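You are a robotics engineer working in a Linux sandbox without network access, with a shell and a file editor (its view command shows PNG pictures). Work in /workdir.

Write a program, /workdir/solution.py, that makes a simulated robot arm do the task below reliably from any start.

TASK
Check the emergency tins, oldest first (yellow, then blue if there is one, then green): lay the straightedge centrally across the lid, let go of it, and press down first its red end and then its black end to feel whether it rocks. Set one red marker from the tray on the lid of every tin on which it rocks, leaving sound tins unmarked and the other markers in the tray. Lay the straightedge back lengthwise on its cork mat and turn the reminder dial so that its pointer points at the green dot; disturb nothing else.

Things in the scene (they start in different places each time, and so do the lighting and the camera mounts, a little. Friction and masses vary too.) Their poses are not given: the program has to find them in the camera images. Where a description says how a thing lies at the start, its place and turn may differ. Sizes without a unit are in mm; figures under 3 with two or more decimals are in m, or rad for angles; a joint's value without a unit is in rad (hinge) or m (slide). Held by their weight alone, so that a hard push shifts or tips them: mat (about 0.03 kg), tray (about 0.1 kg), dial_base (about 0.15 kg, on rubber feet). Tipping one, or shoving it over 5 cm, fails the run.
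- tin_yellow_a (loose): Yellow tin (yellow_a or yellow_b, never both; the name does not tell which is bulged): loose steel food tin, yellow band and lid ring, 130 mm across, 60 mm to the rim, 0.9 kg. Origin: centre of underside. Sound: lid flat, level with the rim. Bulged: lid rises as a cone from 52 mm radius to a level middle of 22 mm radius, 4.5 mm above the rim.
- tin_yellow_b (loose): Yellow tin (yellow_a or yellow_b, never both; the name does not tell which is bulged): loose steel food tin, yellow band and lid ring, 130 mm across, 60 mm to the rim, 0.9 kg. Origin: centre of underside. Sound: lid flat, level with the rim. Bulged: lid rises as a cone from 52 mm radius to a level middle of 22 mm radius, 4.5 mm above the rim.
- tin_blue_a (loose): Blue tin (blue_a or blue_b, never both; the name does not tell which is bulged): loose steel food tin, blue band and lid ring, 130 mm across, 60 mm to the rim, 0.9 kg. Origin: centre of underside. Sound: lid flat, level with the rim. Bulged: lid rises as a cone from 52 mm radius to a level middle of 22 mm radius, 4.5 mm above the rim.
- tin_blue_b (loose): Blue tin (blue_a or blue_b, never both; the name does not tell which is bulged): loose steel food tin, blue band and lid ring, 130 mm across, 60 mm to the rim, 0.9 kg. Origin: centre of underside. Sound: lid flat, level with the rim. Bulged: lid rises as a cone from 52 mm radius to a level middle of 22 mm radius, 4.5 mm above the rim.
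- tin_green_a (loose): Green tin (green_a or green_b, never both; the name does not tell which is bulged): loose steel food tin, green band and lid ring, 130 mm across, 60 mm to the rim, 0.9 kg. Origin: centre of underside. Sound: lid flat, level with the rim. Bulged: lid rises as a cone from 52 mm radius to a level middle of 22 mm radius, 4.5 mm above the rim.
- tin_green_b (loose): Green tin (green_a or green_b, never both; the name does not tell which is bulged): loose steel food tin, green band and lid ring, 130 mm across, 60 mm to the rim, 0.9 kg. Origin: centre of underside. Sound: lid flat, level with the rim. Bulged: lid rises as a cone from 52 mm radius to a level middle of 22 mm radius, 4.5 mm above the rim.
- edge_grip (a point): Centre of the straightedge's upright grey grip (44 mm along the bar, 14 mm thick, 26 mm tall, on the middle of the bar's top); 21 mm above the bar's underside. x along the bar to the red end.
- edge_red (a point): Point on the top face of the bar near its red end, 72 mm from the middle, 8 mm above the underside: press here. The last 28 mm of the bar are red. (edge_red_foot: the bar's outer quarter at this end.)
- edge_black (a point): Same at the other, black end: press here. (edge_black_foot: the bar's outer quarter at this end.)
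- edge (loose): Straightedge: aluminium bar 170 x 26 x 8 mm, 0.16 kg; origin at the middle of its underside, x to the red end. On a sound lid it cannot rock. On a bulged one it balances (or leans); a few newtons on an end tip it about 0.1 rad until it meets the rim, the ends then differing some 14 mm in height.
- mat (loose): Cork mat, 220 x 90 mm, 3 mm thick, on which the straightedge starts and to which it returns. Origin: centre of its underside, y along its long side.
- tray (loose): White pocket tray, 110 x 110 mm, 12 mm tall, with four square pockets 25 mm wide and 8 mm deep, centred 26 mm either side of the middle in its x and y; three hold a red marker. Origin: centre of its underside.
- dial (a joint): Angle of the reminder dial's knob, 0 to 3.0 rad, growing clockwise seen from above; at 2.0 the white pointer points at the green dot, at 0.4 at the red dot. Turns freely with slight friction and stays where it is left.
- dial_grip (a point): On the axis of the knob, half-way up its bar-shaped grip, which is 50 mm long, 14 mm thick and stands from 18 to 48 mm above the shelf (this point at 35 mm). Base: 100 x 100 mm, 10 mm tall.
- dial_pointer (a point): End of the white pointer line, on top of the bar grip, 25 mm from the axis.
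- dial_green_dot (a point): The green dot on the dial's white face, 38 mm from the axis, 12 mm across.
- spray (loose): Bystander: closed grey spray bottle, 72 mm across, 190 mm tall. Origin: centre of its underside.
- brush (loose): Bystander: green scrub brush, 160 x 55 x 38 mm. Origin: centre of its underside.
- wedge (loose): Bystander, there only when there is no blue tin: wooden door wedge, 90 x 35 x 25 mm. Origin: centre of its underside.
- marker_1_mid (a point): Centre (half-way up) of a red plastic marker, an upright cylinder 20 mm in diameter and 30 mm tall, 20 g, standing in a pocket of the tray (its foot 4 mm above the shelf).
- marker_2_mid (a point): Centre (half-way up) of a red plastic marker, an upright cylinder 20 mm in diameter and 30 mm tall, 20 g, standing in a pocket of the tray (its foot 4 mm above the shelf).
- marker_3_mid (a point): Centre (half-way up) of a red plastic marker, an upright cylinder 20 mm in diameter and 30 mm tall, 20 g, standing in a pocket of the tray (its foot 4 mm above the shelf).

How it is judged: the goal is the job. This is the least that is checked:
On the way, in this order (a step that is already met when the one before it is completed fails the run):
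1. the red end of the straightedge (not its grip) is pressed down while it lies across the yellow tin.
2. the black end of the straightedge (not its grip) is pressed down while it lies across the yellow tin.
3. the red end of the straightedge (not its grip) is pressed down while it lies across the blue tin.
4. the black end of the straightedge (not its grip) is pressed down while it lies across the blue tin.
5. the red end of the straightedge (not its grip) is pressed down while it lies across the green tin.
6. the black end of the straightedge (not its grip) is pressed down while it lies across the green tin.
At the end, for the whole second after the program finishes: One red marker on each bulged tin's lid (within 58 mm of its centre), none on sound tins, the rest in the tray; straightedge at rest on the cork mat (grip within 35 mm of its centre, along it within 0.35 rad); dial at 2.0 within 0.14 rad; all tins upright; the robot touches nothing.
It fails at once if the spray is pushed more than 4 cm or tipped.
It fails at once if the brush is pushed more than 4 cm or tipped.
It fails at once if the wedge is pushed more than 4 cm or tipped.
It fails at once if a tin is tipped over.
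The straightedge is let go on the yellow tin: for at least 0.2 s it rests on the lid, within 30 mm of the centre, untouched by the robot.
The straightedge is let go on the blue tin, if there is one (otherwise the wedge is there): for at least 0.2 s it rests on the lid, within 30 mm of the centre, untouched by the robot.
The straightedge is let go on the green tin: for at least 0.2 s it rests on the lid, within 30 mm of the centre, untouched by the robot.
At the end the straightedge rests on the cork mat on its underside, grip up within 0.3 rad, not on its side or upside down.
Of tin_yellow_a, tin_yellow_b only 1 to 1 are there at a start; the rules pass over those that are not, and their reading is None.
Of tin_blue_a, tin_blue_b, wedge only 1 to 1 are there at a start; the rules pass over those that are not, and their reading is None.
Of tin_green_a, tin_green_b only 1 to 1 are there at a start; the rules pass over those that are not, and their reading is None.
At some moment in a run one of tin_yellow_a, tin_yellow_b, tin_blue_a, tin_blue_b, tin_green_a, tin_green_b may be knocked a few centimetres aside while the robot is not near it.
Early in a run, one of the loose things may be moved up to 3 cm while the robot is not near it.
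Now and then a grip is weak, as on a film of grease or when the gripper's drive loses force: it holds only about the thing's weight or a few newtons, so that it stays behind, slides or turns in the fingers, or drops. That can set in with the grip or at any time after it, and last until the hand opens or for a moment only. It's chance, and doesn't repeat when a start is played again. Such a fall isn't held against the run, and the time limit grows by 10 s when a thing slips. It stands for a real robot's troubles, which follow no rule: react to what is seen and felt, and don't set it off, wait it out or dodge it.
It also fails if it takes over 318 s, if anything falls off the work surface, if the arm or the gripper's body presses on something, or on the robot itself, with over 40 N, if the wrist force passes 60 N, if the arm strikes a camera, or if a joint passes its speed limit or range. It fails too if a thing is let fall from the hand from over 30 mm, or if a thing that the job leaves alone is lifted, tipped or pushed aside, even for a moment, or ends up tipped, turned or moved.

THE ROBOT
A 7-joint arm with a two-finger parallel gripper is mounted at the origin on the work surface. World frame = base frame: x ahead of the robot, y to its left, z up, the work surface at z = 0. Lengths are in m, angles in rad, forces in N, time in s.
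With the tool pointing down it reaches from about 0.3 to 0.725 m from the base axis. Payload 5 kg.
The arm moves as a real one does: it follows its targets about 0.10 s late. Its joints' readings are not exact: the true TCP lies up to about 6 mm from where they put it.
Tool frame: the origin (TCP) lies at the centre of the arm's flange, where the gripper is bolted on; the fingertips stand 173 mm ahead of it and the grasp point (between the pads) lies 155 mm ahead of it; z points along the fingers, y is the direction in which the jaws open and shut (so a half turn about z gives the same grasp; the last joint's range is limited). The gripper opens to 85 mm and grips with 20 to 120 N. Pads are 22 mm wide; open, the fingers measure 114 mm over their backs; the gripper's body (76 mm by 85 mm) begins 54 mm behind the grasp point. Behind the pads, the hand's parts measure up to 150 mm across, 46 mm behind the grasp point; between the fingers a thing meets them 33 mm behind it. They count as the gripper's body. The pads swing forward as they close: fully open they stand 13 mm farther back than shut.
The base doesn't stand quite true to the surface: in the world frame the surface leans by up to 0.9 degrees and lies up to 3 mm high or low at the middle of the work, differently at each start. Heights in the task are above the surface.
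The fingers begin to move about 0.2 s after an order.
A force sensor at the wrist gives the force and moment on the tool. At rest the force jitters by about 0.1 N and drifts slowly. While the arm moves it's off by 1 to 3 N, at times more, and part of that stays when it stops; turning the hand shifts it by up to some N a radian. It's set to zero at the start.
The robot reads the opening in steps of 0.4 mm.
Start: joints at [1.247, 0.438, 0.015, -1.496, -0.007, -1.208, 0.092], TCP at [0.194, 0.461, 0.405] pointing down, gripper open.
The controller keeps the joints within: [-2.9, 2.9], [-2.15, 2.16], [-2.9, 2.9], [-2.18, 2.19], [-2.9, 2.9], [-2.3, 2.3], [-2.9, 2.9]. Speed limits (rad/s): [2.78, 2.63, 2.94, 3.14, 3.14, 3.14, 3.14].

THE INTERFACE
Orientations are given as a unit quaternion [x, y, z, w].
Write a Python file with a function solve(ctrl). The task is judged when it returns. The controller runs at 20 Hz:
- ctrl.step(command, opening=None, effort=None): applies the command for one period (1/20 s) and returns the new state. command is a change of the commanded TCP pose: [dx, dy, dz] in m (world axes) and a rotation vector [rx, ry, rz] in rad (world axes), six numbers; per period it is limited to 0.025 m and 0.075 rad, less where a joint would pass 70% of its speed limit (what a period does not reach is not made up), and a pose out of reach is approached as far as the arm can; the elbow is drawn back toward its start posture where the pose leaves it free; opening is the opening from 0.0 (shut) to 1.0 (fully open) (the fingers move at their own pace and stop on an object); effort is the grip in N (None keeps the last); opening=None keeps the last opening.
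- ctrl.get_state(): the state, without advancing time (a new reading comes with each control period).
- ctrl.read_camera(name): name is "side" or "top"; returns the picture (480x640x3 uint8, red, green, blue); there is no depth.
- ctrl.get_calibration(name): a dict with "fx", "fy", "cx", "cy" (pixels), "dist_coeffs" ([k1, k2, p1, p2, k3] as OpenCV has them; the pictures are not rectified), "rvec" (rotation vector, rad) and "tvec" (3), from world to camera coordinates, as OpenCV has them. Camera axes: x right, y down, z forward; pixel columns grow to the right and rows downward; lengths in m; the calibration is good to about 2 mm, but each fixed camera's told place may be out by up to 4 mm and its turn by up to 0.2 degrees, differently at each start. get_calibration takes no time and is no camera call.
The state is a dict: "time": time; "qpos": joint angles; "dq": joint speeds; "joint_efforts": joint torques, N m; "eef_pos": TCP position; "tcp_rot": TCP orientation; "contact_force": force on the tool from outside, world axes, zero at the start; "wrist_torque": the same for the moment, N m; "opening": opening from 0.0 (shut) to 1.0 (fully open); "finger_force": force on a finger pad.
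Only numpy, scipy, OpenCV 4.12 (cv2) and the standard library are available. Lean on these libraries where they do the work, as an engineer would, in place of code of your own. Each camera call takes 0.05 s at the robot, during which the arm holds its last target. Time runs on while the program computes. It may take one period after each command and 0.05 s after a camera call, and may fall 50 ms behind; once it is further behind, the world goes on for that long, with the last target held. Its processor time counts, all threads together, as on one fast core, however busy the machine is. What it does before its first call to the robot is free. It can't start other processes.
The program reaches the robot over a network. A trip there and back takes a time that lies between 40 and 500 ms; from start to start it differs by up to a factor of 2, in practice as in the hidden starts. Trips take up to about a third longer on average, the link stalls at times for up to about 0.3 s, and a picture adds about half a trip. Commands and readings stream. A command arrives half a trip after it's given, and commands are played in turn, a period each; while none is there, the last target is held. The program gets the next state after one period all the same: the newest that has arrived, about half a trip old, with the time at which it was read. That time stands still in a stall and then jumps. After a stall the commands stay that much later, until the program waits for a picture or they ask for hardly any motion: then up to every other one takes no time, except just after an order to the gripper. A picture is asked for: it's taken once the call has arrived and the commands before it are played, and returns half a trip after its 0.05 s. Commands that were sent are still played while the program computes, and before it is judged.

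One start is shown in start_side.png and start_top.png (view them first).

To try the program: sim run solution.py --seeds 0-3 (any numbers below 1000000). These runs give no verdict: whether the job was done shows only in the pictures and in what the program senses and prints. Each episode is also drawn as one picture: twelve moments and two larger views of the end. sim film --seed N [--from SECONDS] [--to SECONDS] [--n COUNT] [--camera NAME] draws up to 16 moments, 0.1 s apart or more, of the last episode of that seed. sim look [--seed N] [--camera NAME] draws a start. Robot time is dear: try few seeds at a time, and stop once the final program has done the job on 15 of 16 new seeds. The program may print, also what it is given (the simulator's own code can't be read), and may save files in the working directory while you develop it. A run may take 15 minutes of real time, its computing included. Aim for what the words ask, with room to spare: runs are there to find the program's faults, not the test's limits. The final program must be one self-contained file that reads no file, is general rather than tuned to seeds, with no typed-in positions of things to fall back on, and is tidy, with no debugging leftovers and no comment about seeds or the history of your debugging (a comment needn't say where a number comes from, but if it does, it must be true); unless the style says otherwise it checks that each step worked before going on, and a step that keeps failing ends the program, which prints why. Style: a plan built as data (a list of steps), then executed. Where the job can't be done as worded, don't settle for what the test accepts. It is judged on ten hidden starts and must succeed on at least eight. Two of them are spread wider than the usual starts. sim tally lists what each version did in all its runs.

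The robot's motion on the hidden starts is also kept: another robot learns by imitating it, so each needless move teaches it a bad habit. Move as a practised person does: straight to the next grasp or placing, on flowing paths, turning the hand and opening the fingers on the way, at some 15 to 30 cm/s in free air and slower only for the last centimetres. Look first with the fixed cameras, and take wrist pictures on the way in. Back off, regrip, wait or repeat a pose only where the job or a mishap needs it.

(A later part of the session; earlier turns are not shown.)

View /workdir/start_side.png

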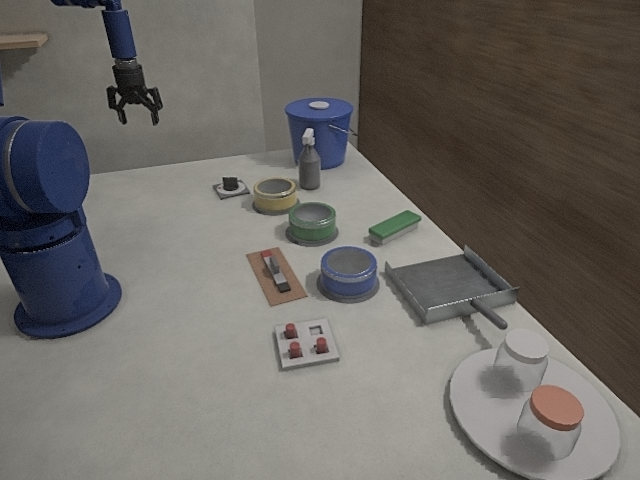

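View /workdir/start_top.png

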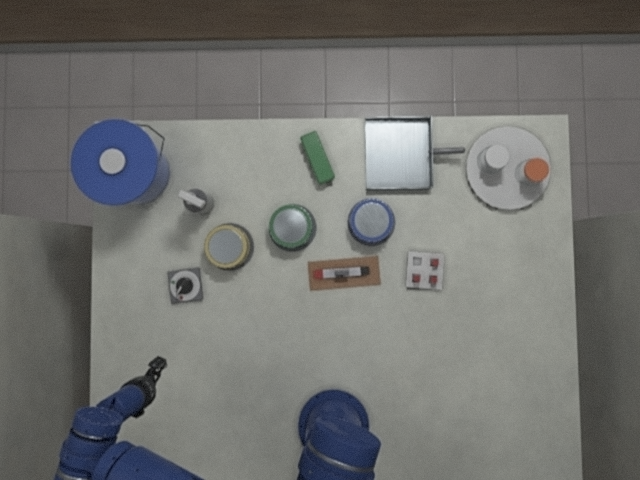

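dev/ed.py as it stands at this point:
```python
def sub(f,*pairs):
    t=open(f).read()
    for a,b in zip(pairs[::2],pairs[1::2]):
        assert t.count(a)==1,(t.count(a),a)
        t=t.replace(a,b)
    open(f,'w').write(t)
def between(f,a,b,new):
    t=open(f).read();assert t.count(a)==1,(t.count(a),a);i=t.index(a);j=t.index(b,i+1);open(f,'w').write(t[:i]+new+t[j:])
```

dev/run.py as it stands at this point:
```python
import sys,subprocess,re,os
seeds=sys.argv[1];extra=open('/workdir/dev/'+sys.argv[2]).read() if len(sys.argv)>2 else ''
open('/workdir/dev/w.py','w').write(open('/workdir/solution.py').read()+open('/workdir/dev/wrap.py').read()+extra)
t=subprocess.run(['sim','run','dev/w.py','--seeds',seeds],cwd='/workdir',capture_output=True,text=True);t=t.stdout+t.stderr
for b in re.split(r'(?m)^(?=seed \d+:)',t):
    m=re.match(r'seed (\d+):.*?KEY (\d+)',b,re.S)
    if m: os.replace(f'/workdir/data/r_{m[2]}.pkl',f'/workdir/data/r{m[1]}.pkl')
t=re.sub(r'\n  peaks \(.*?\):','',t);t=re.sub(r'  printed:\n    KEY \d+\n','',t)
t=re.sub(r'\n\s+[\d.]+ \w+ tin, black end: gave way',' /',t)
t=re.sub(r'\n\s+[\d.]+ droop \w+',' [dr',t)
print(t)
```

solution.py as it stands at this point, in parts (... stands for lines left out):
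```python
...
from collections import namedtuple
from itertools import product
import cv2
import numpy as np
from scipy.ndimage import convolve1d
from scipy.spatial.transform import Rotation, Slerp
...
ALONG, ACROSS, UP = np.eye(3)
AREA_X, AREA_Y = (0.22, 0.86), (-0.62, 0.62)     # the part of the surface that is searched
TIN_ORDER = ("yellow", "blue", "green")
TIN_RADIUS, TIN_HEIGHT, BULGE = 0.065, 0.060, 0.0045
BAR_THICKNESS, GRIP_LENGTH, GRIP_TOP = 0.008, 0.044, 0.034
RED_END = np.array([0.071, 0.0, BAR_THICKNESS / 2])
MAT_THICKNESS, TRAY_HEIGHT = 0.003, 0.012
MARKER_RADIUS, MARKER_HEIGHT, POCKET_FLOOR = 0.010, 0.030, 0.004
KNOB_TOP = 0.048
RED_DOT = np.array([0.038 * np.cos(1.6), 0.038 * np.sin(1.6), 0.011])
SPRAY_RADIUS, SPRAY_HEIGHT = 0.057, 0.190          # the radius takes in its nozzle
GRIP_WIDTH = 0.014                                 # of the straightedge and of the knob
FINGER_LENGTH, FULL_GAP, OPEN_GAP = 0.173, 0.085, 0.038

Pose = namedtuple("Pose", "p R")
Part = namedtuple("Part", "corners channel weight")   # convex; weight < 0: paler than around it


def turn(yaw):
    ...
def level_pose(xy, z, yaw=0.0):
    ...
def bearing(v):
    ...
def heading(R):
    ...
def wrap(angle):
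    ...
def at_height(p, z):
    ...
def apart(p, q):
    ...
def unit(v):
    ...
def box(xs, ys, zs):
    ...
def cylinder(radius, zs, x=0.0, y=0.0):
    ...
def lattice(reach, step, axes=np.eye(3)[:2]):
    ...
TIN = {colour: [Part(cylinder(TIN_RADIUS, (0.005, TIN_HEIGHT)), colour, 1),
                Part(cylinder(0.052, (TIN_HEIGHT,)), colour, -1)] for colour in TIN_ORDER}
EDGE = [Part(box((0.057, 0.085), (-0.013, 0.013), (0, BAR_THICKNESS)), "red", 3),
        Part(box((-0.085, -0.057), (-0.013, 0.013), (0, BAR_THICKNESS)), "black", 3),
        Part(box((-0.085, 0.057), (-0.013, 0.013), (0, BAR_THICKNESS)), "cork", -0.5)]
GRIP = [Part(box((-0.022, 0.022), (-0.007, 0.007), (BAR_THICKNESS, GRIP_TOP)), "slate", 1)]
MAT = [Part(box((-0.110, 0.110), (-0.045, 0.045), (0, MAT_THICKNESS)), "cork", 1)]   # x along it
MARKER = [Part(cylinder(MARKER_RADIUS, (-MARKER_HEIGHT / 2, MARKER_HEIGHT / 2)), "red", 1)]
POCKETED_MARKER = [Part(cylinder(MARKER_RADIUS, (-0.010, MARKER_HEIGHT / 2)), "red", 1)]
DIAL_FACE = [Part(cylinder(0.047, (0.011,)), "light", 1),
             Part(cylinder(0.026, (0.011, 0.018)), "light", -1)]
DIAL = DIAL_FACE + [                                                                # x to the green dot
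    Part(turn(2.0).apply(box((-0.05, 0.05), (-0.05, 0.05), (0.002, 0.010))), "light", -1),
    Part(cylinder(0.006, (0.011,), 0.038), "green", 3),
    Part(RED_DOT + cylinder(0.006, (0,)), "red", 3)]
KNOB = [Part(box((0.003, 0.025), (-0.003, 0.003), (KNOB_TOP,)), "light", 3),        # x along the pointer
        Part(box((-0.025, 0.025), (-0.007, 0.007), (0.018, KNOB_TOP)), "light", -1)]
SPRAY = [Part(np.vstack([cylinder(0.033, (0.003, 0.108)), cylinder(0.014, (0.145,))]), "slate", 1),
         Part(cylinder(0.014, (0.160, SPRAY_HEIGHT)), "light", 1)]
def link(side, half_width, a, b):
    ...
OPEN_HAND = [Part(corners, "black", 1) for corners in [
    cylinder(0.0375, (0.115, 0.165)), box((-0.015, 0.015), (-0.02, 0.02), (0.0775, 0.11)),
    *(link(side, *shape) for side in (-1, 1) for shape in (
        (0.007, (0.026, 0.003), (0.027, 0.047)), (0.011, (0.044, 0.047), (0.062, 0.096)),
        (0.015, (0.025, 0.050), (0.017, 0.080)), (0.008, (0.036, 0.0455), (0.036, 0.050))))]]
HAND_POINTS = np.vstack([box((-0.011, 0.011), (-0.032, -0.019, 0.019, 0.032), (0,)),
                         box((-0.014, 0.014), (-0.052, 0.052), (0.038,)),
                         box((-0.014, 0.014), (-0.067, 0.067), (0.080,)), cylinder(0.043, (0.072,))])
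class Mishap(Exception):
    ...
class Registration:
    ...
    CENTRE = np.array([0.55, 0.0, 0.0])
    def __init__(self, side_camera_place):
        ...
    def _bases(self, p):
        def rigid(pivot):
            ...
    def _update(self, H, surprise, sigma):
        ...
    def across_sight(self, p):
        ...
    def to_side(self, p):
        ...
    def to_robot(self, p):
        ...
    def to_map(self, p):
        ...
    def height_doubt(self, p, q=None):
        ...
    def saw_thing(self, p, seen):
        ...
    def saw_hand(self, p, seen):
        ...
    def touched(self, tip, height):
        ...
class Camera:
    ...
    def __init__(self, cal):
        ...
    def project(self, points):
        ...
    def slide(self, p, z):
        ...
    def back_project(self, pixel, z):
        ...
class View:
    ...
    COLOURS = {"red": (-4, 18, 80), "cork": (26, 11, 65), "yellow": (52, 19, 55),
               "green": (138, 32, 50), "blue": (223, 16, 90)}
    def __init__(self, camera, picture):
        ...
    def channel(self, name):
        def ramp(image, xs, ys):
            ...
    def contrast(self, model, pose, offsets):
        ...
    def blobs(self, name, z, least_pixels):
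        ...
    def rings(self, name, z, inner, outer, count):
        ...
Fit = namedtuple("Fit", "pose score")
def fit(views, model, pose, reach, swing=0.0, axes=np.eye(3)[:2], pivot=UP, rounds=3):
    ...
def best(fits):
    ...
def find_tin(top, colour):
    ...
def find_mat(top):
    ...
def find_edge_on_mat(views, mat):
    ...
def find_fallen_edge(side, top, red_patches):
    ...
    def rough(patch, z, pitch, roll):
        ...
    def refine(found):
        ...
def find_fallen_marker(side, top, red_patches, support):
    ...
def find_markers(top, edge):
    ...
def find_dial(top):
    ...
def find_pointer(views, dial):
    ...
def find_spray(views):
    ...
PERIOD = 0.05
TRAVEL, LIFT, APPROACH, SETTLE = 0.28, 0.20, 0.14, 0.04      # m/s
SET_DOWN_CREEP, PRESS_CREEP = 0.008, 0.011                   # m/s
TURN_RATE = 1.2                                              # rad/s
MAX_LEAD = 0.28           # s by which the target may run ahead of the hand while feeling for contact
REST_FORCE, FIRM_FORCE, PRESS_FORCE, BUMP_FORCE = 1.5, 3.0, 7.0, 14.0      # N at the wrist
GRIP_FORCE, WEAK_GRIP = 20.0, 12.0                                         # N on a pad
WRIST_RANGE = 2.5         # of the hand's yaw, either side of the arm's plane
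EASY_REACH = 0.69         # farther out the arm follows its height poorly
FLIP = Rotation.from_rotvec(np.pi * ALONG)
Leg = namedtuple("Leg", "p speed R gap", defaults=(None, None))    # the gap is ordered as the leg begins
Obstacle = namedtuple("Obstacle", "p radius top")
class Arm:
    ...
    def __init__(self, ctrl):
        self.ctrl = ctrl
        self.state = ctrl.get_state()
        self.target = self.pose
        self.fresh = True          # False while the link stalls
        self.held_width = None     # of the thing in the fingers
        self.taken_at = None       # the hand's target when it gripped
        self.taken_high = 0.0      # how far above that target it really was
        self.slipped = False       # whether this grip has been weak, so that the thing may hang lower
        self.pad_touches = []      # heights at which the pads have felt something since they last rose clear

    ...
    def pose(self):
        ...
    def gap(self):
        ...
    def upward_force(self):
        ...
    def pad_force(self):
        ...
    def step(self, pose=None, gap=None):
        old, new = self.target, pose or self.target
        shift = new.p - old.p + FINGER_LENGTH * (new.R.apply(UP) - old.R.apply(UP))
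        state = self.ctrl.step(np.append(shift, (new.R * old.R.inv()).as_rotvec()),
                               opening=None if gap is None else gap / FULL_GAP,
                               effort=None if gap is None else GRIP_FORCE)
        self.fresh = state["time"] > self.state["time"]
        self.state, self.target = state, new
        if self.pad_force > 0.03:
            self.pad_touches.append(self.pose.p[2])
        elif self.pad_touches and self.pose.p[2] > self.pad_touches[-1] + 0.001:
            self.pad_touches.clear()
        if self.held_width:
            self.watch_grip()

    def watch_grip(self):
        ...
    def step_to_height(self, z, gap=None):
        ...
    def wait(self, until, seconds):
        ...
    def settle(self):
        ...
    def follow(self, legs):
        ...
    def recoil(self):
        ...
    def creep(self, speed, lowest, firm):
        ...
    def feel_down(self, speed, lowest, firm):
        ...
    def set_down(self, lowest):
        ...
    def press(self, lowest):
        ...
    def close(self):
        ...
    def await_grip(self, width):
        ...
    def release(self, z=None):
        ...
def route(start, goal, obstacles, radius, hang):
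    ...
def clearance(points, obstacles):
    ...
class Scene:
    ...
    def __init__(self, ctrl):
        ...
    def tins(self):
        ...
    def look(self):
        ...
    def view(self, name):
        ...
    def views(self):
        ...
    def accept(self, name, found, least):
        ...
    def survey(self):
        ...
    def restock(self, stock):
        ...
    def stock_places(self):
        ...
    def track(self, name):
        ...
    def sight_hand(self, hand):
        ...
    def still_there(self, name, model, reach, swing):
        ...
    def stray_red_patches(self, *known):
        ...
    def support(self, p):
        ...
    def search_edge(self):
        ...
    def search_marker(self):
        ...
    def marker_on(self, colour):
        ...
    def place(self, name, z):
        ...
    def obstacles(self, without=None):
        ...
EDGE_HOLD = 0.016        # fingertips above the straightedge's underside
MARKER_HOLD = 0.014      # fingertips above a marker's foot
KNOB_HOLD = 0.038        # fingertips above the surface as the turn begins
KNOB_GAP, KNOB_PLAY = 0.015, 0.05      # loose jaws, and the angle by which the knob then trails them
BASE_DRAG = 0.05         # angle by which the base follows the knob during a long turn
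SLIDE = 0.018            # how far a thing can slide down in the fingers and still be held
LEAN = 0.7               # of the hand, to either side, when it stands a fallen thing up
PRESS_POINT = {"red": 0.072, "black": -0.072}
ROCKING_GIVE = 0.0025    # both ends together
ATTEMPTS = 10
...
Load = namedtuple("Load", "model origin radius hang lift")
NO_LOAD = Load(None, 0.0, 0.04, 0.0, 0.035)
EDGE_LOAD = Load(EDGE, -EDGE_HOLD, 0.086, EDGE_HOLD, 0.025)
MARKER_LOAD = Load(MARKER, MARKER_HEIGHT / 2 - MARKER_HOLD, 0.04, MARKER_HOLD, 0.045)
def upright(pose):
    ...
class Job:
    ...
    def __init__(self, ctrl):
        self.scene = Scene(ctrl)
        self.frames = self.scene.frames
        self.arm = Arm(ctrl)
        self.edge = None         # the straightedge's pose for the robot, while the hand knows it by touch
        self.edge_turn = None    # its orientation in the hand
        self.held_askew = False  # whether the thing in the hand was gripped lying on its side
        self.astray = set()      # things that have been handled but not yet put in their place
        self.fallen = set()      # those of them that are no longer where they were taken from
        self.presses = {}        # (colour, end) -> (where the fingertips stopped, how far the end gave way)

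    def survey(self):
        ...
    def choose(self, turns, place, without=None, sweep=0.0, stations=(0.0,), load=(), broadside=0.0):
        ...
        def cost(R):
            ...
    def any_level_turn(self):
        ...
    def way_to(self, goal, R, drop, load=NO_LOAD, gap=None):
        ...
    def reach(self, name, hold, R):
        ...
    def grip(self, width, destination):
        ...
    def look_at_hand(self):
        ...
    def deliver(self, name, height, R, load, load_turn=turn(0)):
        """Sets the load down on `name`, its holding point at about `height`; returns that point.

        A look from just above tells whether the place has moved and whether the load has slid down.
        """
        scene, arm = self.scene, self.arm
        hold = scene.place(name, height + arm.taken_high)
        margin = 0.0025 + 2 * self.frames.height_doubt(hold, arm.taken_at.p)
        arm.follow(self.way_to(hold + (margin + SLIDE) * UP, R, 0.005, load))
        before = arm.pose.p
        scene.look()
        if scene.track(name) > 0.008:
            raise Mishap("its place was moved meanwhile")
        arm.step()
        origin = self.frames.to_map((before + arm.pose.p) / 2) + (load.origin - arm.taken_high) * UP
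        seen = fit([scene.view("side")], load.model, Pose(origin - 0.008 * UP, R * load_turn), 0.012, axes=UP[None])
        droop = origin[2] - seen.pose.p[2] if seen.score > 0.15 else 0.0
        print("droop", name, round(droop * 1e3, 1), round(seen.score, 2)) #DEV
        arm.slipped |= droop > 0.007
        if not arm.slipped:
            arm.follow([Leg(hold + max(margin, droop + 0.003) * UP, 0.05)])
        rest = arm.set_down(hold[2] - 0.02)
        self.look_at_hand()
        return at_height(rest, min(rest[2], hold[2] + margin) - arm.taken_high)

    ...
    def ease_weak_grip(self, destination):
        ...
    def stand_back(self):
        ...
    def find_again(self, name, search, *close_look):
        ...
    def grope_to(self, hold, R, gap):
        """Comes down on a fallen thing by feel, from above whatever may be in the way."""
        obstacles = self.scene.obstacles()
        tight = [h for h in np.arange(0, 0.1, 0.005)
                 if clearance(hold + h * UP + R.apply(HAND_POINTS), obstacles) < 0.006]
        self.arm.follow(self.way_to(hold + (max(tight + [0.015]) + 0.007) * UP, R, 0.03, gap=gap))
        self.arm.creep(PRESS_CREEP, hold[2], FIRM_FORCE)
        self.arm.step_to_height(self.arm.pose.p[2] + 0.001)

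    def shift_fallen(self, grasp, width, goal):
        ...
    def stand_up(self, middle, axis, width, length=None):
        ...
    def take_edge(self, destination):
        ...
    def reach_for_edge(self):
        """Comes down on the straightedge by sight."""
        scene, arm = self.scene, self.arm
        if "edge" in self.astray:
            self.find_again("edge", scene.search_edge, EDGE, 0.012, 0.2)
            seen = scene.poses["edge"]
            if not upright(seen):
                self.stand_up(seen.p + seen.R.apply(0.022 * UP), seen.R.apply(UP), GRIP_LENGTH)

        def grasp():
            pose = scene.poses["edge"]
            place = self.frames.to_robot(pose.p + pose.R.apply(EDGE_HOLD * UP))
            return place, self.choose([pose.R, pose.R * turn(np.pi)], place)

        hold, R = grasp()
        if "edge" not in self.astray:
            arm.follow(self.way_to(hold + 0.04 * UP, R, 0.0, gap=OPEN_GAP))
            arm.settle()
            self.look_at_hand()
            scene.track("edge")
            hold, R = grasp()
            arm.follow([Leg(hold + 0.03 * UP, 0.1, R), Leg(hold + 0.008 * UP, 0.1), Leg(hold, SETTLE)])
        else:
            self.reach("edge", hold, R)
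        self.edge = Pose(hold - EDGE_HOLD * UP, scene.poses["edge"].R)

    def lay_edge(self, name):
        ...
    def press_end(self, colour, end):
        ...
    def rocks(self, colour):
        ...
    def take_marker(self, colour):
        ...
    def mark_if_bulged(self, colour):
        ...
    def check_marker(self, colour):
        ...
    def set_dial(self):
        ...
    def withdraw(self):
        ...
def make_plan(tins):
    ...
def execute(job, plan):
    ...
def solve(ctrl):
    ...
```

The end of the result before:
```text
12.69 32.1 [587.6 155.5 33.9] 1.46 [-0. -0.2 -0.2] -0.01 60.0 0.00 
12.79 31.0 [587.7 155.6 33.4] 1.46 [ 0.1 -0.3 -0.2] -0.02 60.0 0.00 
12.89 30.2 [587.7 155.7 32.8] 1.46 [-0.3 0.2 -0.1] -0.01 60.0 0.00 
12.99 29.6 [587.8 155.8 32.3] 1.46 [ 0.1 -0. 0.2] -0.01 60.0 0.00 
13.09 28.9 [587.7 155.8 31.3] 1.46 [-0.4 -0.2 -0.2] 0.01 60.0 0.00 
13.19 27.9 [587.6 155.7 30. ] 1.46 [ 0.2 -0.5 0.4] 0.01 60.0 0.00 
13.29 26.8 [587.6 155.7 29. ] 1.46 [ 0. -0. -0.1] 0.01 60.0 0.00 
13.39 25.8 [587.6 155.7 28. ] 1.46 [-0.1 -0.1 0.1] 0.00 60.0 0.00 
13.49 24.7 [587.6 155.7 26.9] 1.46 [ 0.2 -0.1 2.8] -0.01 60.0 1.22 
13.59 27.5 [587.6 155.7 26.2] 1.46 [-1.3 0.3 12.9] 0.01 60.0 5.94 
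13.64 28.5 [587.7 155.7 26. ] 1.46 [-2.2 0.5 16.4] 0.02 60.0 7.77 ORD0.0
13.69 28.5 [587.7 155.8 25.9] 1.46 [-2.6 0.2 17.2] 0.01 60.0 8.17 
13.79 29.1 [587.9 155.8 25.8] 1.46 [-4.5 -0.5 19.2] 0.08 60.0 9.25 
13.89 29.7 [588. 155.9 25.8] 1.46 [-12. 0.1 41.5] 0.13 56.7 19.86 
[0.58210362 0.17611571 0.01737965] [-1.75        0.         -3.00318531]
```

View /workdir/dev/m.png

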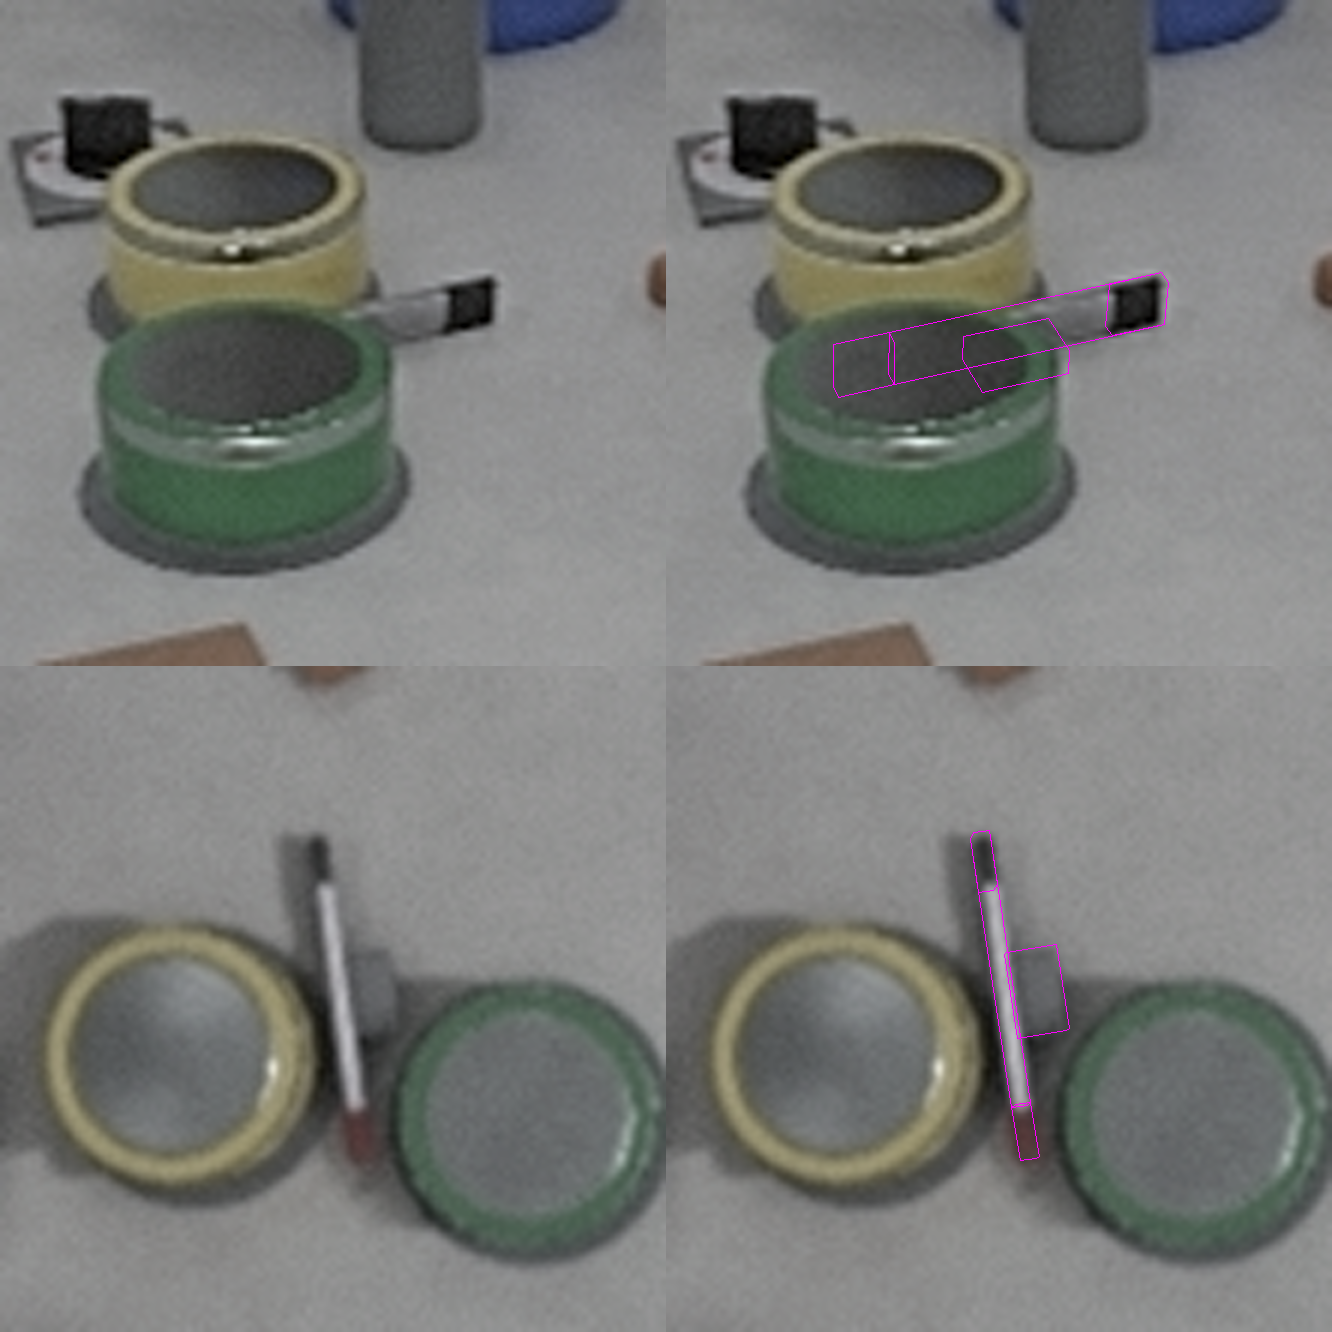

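```bash
cd /workdir/dev; python3 - <<'E'
from ed import *
F='../solution.py'
sub(F,'''        self.arm.creep(PRESS_CREEP, hold[2], FIRM_FORCE)
        self.arm.step_to_height(self.arm.pose.p[2] + 0.001)
''','''        if self.arm.creep(PRESS_CREEP, hold[2], FIRM_FORCE) is None:
            self.arm.step_to_height(hold[2])
        else:
            self.arm.step_to_height(self.arm.pose.p[2] + 0.003 + PAD_SWING * (gap / FULL_GAP) ** 2)
            self.arm.wait(lambda: self.arm.upward_force < FIRM_FORCE, 1.0)
''','FINGER_LENGTH, FULL_GAP, OPEN_GAP = 0.173, 0.085, 0.038','FINGER_LENGTH, PAD_SWING = 0.173, 0.013\nFULL_GAP, OPEN_GAP = 0.085, 0.038','apply(0.022 * UP)','apply(0.027 * UP)',
'''        arm.slipped |= droop > 0.007
''','''        if droop > 0.007:
            print(f"over {name}: the load has slid down by {droop * 1000:.0f} mm")
            arm.slipped = True
''','# things that have been handled but not yet put in their place','# things that the hand has been at, so that their surveyed pose no longer holds')
t=open(F).read();open(F,'w').write(''.join(l for l in t.splitlines(True) if '#DEV' not in l))
E
python3 run.py 16 inj2.py; awk 'length>120{print FILENAME":"FNR}' ../solution.py; sed -n '/-- the job/,$p' ../solution.py
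```

```text
seed 16: ran (69.93 s, 1.71 s of it while the program computed) {'wrist_N': 27.05, 'joint_speed': 0.37}
    5.5 lay_edge yellow: the grip went weak
    14.0 INJECT
    14.5 lay_edge yellow: the grip went weak
    14.6 lay_edge yellow: it slipped out of the fingers
    16.5 found edge 0.58 [539.5 127.7  63.3] [-45.8  88.9   0. ] [  0.   0. 100.]
    29.0 yellow tin, red end: gave way 4.1 mm / 4.5 mm
    41.4 green tin, red end: gave way 0.0 mm / 0.0 mm
    64.7 Done. Marked: yellow
    68.3 END edge 0.69 off 6 ang 0.00 | dial ptr 0.01 hand -0.01 base moved [ 0.9 -2.7] -0.04 | y(0)[0.  0.2] g(0) tray 2
seed 16 drawn, picture: /workdir/pics/film_77_16.png
1 run

# ---------------------------------------------------------------- the job

EDGE_HOLD = 0.016        # fingertips above the straightedge's underside
MARKER_HOLD = 0.014      # fingertips above a marker's foot
KNOB_HOLD = 0.038        # fingertips above the surface as the turn begins
KNOB_GAP, KNOB_PLAY = 0.015, 0.05      # loose jaws, and the angle by which the knob then trails them
BASE_DRAG = 0.05         # angle by which the base follows the knob during a long turn
SLIDE = 0.018            # how far a thing can slide down in the fingers and still be held
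LEAN = 0.7               # of the hand, to either side, when it stands a fallen thing up
PRESS_POINT = {"red": 0.072, "black": -0.072}
ROCKING_GIVE = 0.0025    # both ends together
ATTEMPTS = 10

# What the hand carries: its model, its origin's height over the fingertips, how far it reaches
# sideways and below them, and how far the hand rises before it travels.
Load = namedtuple("Load", "model origin radius hang lift")
NO_LOAD = Load(None, 0.0, 0.04, 0.0, 0.035)
EDGE_LOAD = Load(EDGE, -EDGE_HOLD, 0.086, EDGE_HOLD, 0.025)
MARKER_LOAD = Load(MARKER, MARKER_HEIGHT / 2 - MARKER_HOLD, 0.04, MARKER_HOLD, 0.045)


def upright(pose):
    return pose.R.apply(UP)[2] > 0.6


class Job:
    """The steps of the plan.  Each starts from wherever the hand is, so that it can be tried again."""

    def __init__(self, ctrl):
        self.scene = Scene(ctrl)
        self.frames = self.scene.frames
        self.arm = Arm(ctrl)
        self.edge = None         # the straightedge's pose for the robot, while the hand knows it by touch
        self.edge_turn = None    # its orientation in the hand
        self.held_askew = False  # whether the thing in the hand was gripped lying on its side
        self.astray = set()      # things that the hand has been at, so that their surveyed pose no longer holds
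        self.fallen = set()      # those of them that are no longer where they were taken from
        self.presses = {}        # (colour, end) -> (where the fingertips stopped, how far the end gave way)

    def survey(self):
        self.scene.survey()

    # -- choosing and making moves

    def choose(self, turns, place, without=None, sweep=0.0, stations=(0.0,), load=(), broadside=0.0):
        """The orientation at `place` that needs the least turning and keeps the hand clear and in reach.

        There the hand is to turn on by `sweep` and to visit `stations` along its x axis.  `load` are
        further points to keep clear, and `broadside` asks for the x axis to lie across the side view.
        """
        points = np.vstack([*(HAND_POINTS + x * ALONG for x in stations), *load])
        now, obstacles = self.arm.target, self.scene.obstacles(without)
        sight = unit(at_height(place - self.frames.eye, 0))
        wrist_now = wrap(heading(now.R) - bearing(now.p)) + bearing(now.p) - bearing(place)

        def cost(R):
            swept = np.vstack([place + (turn(angle) * R).apply(points) for angle in {0, sweep / 2, sweep}])
            change = wrap(heading(R) - heading(now.R))
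            wrist = max(abs(wrist_now + change), abs(wrist_now + change + sweep))
            wrists = place + R.apply([[x, 0, 0.3] for x in stations])
            return (abs(change) + 100 * max(0, 0.015 - clearance(swept, obstacles))
                    + 3 * max(0, broadside - abs(R.apply(ACROSS) @ sight))
                    + 30 * max(0, wrist - WRIST_RANGE) + 50 * max(0, np.hypot(*wrists[:, :2].T).max() - EASY_REACH))

        return min(turns, key=cost)

    def any_level_turn(self):
        return [turn(heading(self.arm.target.R) + change) for change in np.arange(-1.6, 1.61, 0.1)]

    def way_to(self, goal, R, drop, load=NO_LOAD, gap=None):
        """Legs that lift off, cross over while turning the hand, and come down on goal from `drop` above."""
        start = self.arm.target
        if apart(start.p, goal) < 0.008 and start.p[2] >= goal[2]:
            corners = [start.p, at_height(goal, min(start.p[2], goal[2] + drop))]
        else:
            lift = load.lift if start.p[2] < 0.12 else 0.0
            hang = load.hang + SLIDE * bool(self.arm.held_width and self.arm.slipped)
            corners = route(start.p + lift * UP, goal + drop * UP, self.scene.obstacles(), load.radius, hang)
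        run = np.cumsum(np.linalg.norm(np.diff(corners, axis=0), axis=1) + 1e-6)
        turns = Slerp([0, run[-1]], Rotation.concatenate([start.R, R]))(run)
        slow_from = np.clip(corners[-1][2], goal[2], goal[2] + 0.008)
        return ([Leg(corners[0], LIFT, gap=gap)] + [Leg(p, TRAVEL, r) for p, r in zip(corners[1:], turns)]
                + [Leg(at_height(goal, slow_from), APPROACH), Leg(goal, SETTLE)])

    def reach(self, name, hold, R):
        if name in self.fallen:
            self.grope_to(hold, R, OPEN_GAP)
        else:
            self.arm.follow(self.way_to(hold, R, 0.04, gap=OPEN_GAP))

    def grip(self, width, destination):
        """Closes the fingers and meanwhile looks whether things on the way or its end have moved."""
        self.arm.close()
        self.scene.look()
        for name in {*self.scene.tins, "spray", destination}:
            self.scene.track(name)
        self.arm.await_grip(width)
        self.held_askew = False

    def look_at_hand(self):
        self.scene.look()
        self.scene.view("side")
        self.arm.step()
        self.scene.sight_hand(self.arm.pose)

    def deliver(self, name, height, R, load, load_turn=turn(0)):
        """Sets the load down on `name`, its holding point at about `height`; returns that point.

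        A look from just above tells whether the place has moved and whether the load has slid down.
        """
        scene, arm = self.scene, self.arm
        hold = scene.place(name, height + arm.taken_high)
        margin = 0.0025 + 2 * self.frames.height_doubt(hold, arm.taken_at.p)
        arm.follow(self.way_to(hold + (margin + SLIDE) * UP, R, 0.005, load))
        before = arm.pose.p
        scene.look()
        if scene.track(name) > 0.008:
            raise Mishap("its place was moved meanwhile")
        arm.step()
        origin = self.frames.to_map((before + arm.pose.p) / 2) + (load.origin - arm.taken_high) * UP
        seen = fit([scene.view("side")], load.model, Pose(origin - 0.008 * UP, R * load_turn), 0.012, axes=UP[None])
        droop = origin[2] - seen.pose.p[2] if seen.score > 0.15 else 0.0
        if droop > 0.007:
            print(f"over {name}: the load has slid down by {droop * 1000:.0f} mm")
            arm.slipped = True
        if not arm.slipped:
            arm.follow([Leg(hold + max(margin, droop + 0.003) * UP, 0.05)])
        rest = arm.set_down(hold[2] - 0.02)
        self.look_at_hand()
        return at_height(rest, min(rest[2], hold[2] + margin) - arm.taken_high)

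    # -- recovering from slips and drops

    def ease_weak_grip(self, destination):
        """Puts a thing that has slipped back for a fresh grip, unless its destination is the nearer."""
        arm, source = self.arm, self.arm.taken_at
        here = arm.target.p
        near_source = apart(here, source.p) < apart(here, self.scene.poses[destination].p)
        if self.held_askew or arm.slipped and near_source:
            above = at_height(source.p, min(here[2], source.p[2] + SLIDE + 0.003))
            arm.follow(self.way_to(above, source.R, 0.015, EDGE_LOAD))
            arm.set_down(source.p[2] - 0.01)

    def stand_back(self):
        """Draws the hand up and toward the base, out of both cameras' way, and looks afresh."""
        hand = self.arm.target
        back = at_height(0.32 * unit(at_height(hand.p, 0)), 0.2)
        if np.hypot(*hand.p[:2]) < 0.52:
            back = turn(0.75 if bearing(hand.p) > -0.3 else -0.75).apply(back)
        R = turn(heading(hand.R) + bearing(back) - bearing(hand.p))
        self.arm.follow([Leg(at_height(hand.p, max(hand.p[2], 0.14)), LIFT), Leg(back, TRAVEL, R)])
        self.scene.look()
        for colour in self.scene.tins:
            self.scene.track(colour)

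    def find_again(self, name, search, *close_look):
        """Finds a thing that the hand has lost: where it was taken from, or else anywhere."""
        self.arm.release()
        self.scene.look()
        if name not in self.fallen and self.scene.still_there(name, *close_look):
            return
        self.fallen.add(name)
        self.stand_back()
        search()

    def grope_to(self, hold, R, gap):
        """Comes down on a fallen thing by feel, from above whatever may be in the way."""
        obstacles = self.scene.obstacles()
        tight = [h for h in np.arange(0, 0.1, 0.005)
                 if clearance(hold + h * UP + R.apply(HAND_POINTS), obstacles) < 0.006]
        self.arm.follow(self.way_to(hold + (max(tight + [0.015]) + 0.007) * UP, R, 0.03, gap=gap))
        if self.arm.creep(PRESS_CREEP, hold[2], FIRM_FORCE) is None:
            self.arm.step_to_height(hold[2])
        else:
            self.arm.step_to_height(self.arm.pose.p[2] + 0.003 + PAD_SWING * (gap / FULL_GAP) ** 2)
            self.arm.wait(lambda: self.arm.upward_force < FIRM_FORCE, 1.0)

    def shift_fallen(self, grasp, width, goal):
        """Grips a thing that lies on its side with the hand at `grasp`, and sets it down at `goal`."""
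        arm = self.arm
        self.grope_to(*grasp, width + 0.016)
        arm.close()
        arm.await_grip(width)
        self.held_askew = True
        arm.follow([Leg(grasp.p + 0.03 * UP, APPROACH)])
        arm.follow(self.way_to(goal.p + 0.015 * UP, goal.R, 0.015, EDGE_LOAD))
        arm.set_down(goal.p[2] - 0.015)
        arm.follow([Leg(arm.target.p + 0.05 * goal.R.apply(UP), 0.08)])

    def stand_up(self, middle, axis, width, length=None):
        """Takes a thing that lies on its side to a free place, or, once it is there, stands it up.

        It is gripped about the map point `middle`, across its `width` or, if given, its `length`.
        The end that belongs on top points along `axis`.
        """
        middle, yaw = self.frames.to_robot(middle), bearing(axis)
        obstacles = self.scene.obstacles() + [Obstacle(self.scene.poses["mat"].p, 0.1, GRIP_TOP)]
        spots = [self.frames.to_robot(turn(angle).apply([radius, 0, MARKER_RADIUS]))
                 for angle in np.arange(-0.9, 0.91, 0.1) for radius in (0.40, 0.45, 0.50)]
        free = max(spots, key=lambda p: min(0.12, clearance(p[None], obstacles)) - 0.05 * apart(p, middle))
        if apart(free, middle) < 0.04 and abs(np.cos(yaw - bearing(middle))) < 0.5:
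            lean = Rotation.from_rotvec(LEAN * turn(yaw).apply(ACROSS))
            R = self.choose([lean * turn(yaw), lean * turn(yaw + np.pi)], middle)
            hold = middle + 0.002 * axis
            self.shift_fallen(Pose(hold, R), width, Pose(hold, (lean * lean).inv() * R))
            raise Mishap("it lay on its side and was stood up")
        sides = (0, np.pi, np.pi / 2, -np.pi / 2) if length else (0, np.pi)
        hold = middle - 0.005 * UP
        R = self.choose([turn(yaw + side + skew) for side in sides for skew in (0, -0.25, 0.25)], hold)
        endwise = abs(R.apply(ALONG) @ axis) < 0.5
        goal_yaw = bearing(free) + (0 if endwise else np.pi / 2)
        goal = Pose(free, self.choose([turn(goal_yaw), turn(goal_yaw + np.pi)], free))
        self.shift_fallen(Pose(hold, R), length if endwise else width, goal)
        raise Mishap("it lay on its side and was moved to a free place")

    # -- the straightedge

    def take_edge(self, destination):
        if self.edge is None:
            self.reach_for_edge()
        else:
            hold = self.edge.p + EDGE_HOLD * UP
            clear = at_height(self.arm.target.p, hold[2] + 0.008)
            nearer = at_height(clear + (hold - clear) / 3, clear[2])
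            self.arm.follow([Leg(clear, 0.065), Leg(nearer, 0.1, gap=OPEN_GAP), Leg(hold, APPROACH)])
        self.edge_turn = turn(0 if abs(heading(self.arm.target.R.inv() * self.edge.R)) < np.pi / 2 else np.pi)
        self.edge = None
        self.astray.add("edge")
        self.grip(GRIP_WIDTH, destination)

    def reach_for_edge(self):
        """Comes down on the straightedge by sight."""
        scene, arm = self.scene, self.arm
        if "edge" in self.astray:
            self.find_again("edge", scene.search_edge, EDGE, 0.012, 0.2)
            seen = scene.poses["edge"]
            if not upright(seen):
                self.stand_up(seen.p + seen.R.apply(0.027 * UP), seen.R.apply(UP), GRIP_LENGTH)

        def grasp():
            pose = scene.poses["edge"]
            place = self.frames.to_robot(pose.p + pose.R.apply(EDGE_HOLD * UP))
            return place, self.choose([pose.R, pose.R * turn(np.pi)], place)

        hold, R = grasp()
        if "edge" not in self.astray:
            arm.follow(self.way_to(hold + 0.04 * UP, R, 0.0, gap=OPEN_GAP))
            arm.settle()
            self.look_at_hand()
            scene.track("edge")
            hold, R = grasp()
            arm.follow([Leg(hold + 0.03 * UP, 0.1, R), Leg(hold + 0.008 * UP, 0.1), Leg(hold, SETTLE)])
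        else:
            self.reach("edge", hold, R)
        self.edge = Pose(hold - EDGE_HOLD * UP, scene.poses["edge"].R)

    def lay_edge(self, name):
        """Lays the straightedge on a tin or the mat, lets go, and checks that it lies in the middle."""
        scene = self.scene
        if self.arm.held_width:
            self.ease_weak_grip(name)
        if not self.arm.held_width:
            self.take_edge(name)
        if name == "mat":
            height, mat = MAT_THICKNESS + EDGE_HOLD, scene.poses[name].R
            R = self.choose([mat, mat * turn(np.pi)], scene.place(name, height))
        else:
            height = TIN_HEIGHT + BULGE + EDGE_HOLD
            dipped_ends = box((-0.085, 0.085), (-0.013, 0, 0.013), (-0.024,))
            R = self.choose(self.any_level_turn(), scene.place(name, height), without=name,
                            stations=np.linspace(*PRESS_POINT.values(), 5), load=dipped_ends, broadside=0.7)
        rest = self.deliver(name, height, R, EDGE_LOAD, self.edge_turn)
        self.fallen.discard("edge")
        if name == "mat" and not self.arm.slipped:
            self.frames.touched(rest, height)
        pose = Pose(self.frames.to_map(rest - EDGE_HOLD * UP), R * self.edge_turn)
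        seen = fit([scene.view("side")], EDGE, pose, 0.03, axes=pose.R.apply([ALONG]))
        if seen.score > 0.3:
            pose = seen.pose
        scene.poses["edge"] = pose
        self.edge = Pose(self.frames.to_robot(pose.p), pose.R)
        if apart(self.edge.p, scene.place(name, height)) > (0.022 if name == "mat" else 0.013):
            raise Mishap("it lies off the middle")

    def press_end(self, colour, end):
        """Presses one end down with the shut fingers and notes how far it gives way."""
        if self.edge is None:
            self.lay_edge(colour)
            if end == "black":
                self.press_end(colour, "red")
        edge, self.edge = self.edge, None
        spot = edge.p + edge.R.apply([PRESS_POINT[end], 0, BAR_THICKNESS])
        hand = self.arm.target.p
        doubt = self.frames.height_doubt(spot)
        if end == "red":
            hover = 0.003 if self.presses else BAR_THICKNESS
            legs = [Leg(at_height((hand + spot) / 2, spot[2] + 0.015), APPROACH),
                    Leg(spot + 0.014 * UP, 0.1, gap=0.0), Leg(spot + hover * UP, 0.035)]
        else:
            over_grip = edge.p[2] + GRIP_TOP + 0.016
            legs = [Leg(at_height(hand, spot[2] + 0.014), 0.08),
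                    Leg(at_height(hand + 0.15 * (spot - hand), over_grip), LIFT),
                    Leg(at_height(hand + 0.85 * (spot - hand), over_grip), 0.24),
                    Leg(spot + 0.012 * UP, APPROACH), Leg(spot + 0.0035 * UP, SETTLE)]
        self.arm.follow(legs)
        stop, give = self.arm.press(spot[2] - 0.025)
        if abs(self.frames.to_map(stop)[2] - TIN_HEIGHT - BAR_THICKNESS) > 0.004 + 3 * doubt:
            raise Mishap("the fingers did not stop at the height of the bar")
        print(f"{colour} tin, {end} end: gave way {give * 1000:.1f} mm")
        self.presses[colour, end] = stop, give
        self.frames.touched(stop, TIN_HEIGHT + BAR_THICKNESS)
        if end == "red":
            top = stop[2] + min(give, BULGE)
        else:
            top = np.mean([self.presses[colour, e][0][2] for e in PRESS_POINT]) + BULGE * self.rocks(colour)
        self.edge = Pose(at_height(edge.p, top - BAR_THICKNESS), edge.R)
        self.scene.poses["edge"] = Pose(self.frames.to_map(self.edge.p), edge.R)

    def rocks(self, colour):
        return sum(self.presses[colour, end][1] for end in PRESS_POINT) > ROCKING_GIVE

    # -- the markers

    def take_marker(self, colour):
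        scene = self.scene
        if "marker" in self.astray:
            self.find_again("marker", scene.search_marker, POCKETED_MARKER, 0.007, 0)
            seen = scene.poses["marker"]
            if not upright(seen):
                self.stand_up(seen.p, seen.R.apply(UP), 2 * MARKER_RADIUS, MARKER_HEIGHT)
        else:
            scene.track("tray")
            places = scene.stock_places()
            index = np.argmin([apart(p, self.arm.target.p) + apart(p, scene.poses[colour].p) for p in places])
            scene.poses["marker"] = Pose(places[index], turn(0))
            scene.restock(scene.stock[:index] + scene.stock[index + 1:])
            self.astray.add("marker")
        hold = self.frames.to_robot(scene.poses["marker"].p + (MARKER_HOLD - MARKER_HEIGHT / 2) * UP)
        self.reach("marker", hold, self.choose(self.any_level_turn(), hold))
        self.grip(2 * MARKER_RADIUS, colour)

    def mark_if_bulged(self, colour):
        if not self.rocks(colour):
            return
        if self.arm.held_width:
            self.ease_weak_grip(colour)
        if not self.arm.held_width:
            self.take_marker(colour)
        height = TIN_HEIGHT + BULGE + MARKER_HOLD
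        R = self.choose(self.any_level_turn(), self.scene.place(colour, height), without=colour)
        self.deliver(colour, height, R, MARKER_LOAD)
        self.fallen.discard("marker")
        self.astray.discard("marker")
        self.scene.marked.add(colour)

    def check_marker(self, colour):
        """Makes sure that a bulged tin still carries its marker."""
        scene = self.scene
        if colour in scene.marked:
            scene.track(colour)
            if scene.marker_on(colour):
                return
            self.stand_back()
            if scene.marker_on(colour):
                return
            scene.marked.remove(colour)
            self.fallen.add("marker")
            self.astray.add("marker")
        if self.rocks(colour):
            self.mark_if_bulged(colour)
            self.withdraw()
            raise Mishap("the marker had to be set again")

    # -- the dial

    def set_dial(self):
        """Turns the knob between loose jaws, sinking all the while so as not to lift the light base."""
        scene, arm = self.scene, self.arm
        if "knob" in self.astray:
            arm.release()
            self.stand_back()
            scene.accept("dial", find_dial(scene.view("top")), 0.25)
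            scene.accept("knob", find_pointer([scene.view("top")], scene.poses["dial"]), 0.1)
        sweep = wrap(heading(scene.poses["dial"].R) - heading(scene.poses["knob"].R))
        scene.track("dial")
        self.astray.add("knob")
        green, hold = heading(scene.poses["dial"].R), scene.place("dial", KNOB_HOLD)
        pointer = green - sweep
        R = self.choose([turn(pointer), turn(pointer + np.pi)], hold, without="dial", sweep=sweep)
        in_hand = turn(-pointer) * R
        legs = self.way_to(hold, R, 0.035, gap=OPEN_GAP) + [
            Leg(hold - 0.0015 * UP, 0.005, gap=KNOB_GAP),
            Leg(hold - 0.0075 * UP, 0.012, turn(np.clip(sweep, -0.3, 0.3)) * R)]
        for sunk in (0.012, 0.0145, 0.016):
            left = wrap(green - pointer)
            pointer = green + np.clip(left / 4, -BASE_DRAG, BASE_DRAG)
            arm.follow(legs + [Leg(hold - sunk * UP, 0.005, turn(pointer + KNOB_PLAY * np.sign(left)) * in_hand)])
            if arm.gap > KNOB_GAP + 0.002:
                raise Mishap("the jaws did not stay shut on the knob")
            scene.look()
            scene.accept("dial", fit(scene.views(), DIAL, scene.poses["dial"], 0.012, 0.6), 0.12)
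            legs, green = [], heading(scene.poses["dial"].R)
            if abs(wrap(green - pointer)) < 0.06:
                break
        else:
            raise Mishap("the dial's base keeps turning with the knob")
        arm.release(arm.pose.p[2])
        self.withdraw()
        seen = find_pointer(scene.views(), scene.poses["dial"])
        if seen.score > fit(scene.views(), KNOB, scene.poses["dial"], 0.002, 0.2).score + 0.1:
            raise Mishap("the pointer is not at the green dot")

    def withdraw(self):
        self.arm.follow([Leg(self.arm.target.p + 0.12 * UP, LIFT)])
        self.scene.look()


def make_plan(tins):
    plan = []
    for colour in tins:
        plan += [(Job.lay_edge, colour), (Job.press_end, colour, "red"), (Job.press_end, colour, "black")]
    plan += [(Job.lay_edge, "mat")]
    plan += [(Job.mark_if_bulged, colour) for colour in tins]
    plan += [(Job.set_dial,)]
    plan += [(Job.check_marker, colour) for colour in tins]
    return plan


def execute(job, plan):
    """Runs the steps in turn; returns False as soon as one keeps failing."""
    for action, *arguments in plan:
        title = " ".join([action.__name__, *arguments])
        for _ in range(ATTEMPTS):
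            try:
                action(job, *arguments)
                break
            except Mishap as mishap:
                print(f"{title}: {mishap}")
        else:
            print(f"Giving up: '{title}' failed {ATTEMPTS} times.")
            return False
    return True


def solve(ctrl):
    cv2.setNumThreads(1)
    job = Job(ctrl)
    if execute(job, [(Job.survey,)]) and execute(job, make_plan(job.scene.tins)):
        print("Done. Marked:", ", ".join(sorted(job.scene.marked)) or "none")
```

```bash
cd /workdir/dev; python3 - <<'E'
from ed import *
F='../solution.py'
sub(F,'self.pose.p[2] > self.pad_touches[-1] + 0.001:','abs(self.pose.p[2] - self.pad_touches[-1]) > 0.0015:','# heights at which the pads have felt something since they last rose clear',"# the hand's heights during the pads' present contact")
E
python3 run.py 16 inj2.py
```

```text
seed 16: ran (83.08 s, 11.95 s of it while the program computed) {'wrist_N': 23.48, 'joint_speed': 0.32}
    6.2 INJECT
    6.7 lay_edge yellow: the grip went weak
    6.8 lay_edge yellow: it slipped out of the fingers
    8.7 found edge 0.49 [561.5 164.3   1. ] [-93.1  36.6   0. ] [  0.   0. 100.]
    14.8 lay_edge yellow: the fingers closed to 5 mm, not 14 mm
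    17.0 found edge 0.49 [561.4 164.5   2.3] [-92.6  37.9   0. ] [  0.   0. 100.]
    24.5 lay_edge yellow: the fingers closed to 6 mm, not 14 mm
    26.7 found edge 0.49 [558.7 158.2   2.3] [-95.7  29.1   0. ] [  0.   0. 100.]
    34.4 lay_edge yellow: the fingers closed to 5 mm, not 14 mm
    36.6 found edge 0.49 [558.7 158.2   2.3] [-95.7  29.1   0. ] [  0.   0. 100.]
    43.6 lay_edge yellow: the fingers closed to 5 mm, not 14 mm
    45.7 found edge 0.48 [558.3 158.1   2.3] [-95.3  30.3   0. ] [  0.   0. 100.]
    52.2 lay_edge yellow: the fingers closed to 6 mm, not 14 mm
    54.3 found edge 0.48 [558.7 158.2   2.3] [-95.7  29.1   0. ] [  0.   0. 100.]
    60.7 lay_edge yellow: the fingers closed to 6 mm, not 14 mm
    62.9 found edge 0.48 [558.7 158.2   2.3] [-95.7  29.1   0. ] [  0.   0. 100.]
    69.2 lay_edge yellow: the fingers closed to 6 mm, not 14 mm
    71.4 found edge 0.48 [558.7 158.2   2.3] [-95.7  29.1   0. ] [  0.   0. 100.]
    77.6 lay_edge yellow: the fingers closed to 6 mm, not 14 mm
    77.6 Giving up: 'lay_edge yellow' failed 10 times.
    81.5 END edge 0.04 off 31 ang 0.21 | dial ptr 1.50 hand -1.36 base moved [0. 0.] 0.00 | y(2) g(3) tray 3
seed 16 drawn, picture: /workdir/pics/film_78_16.png
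1 run
```

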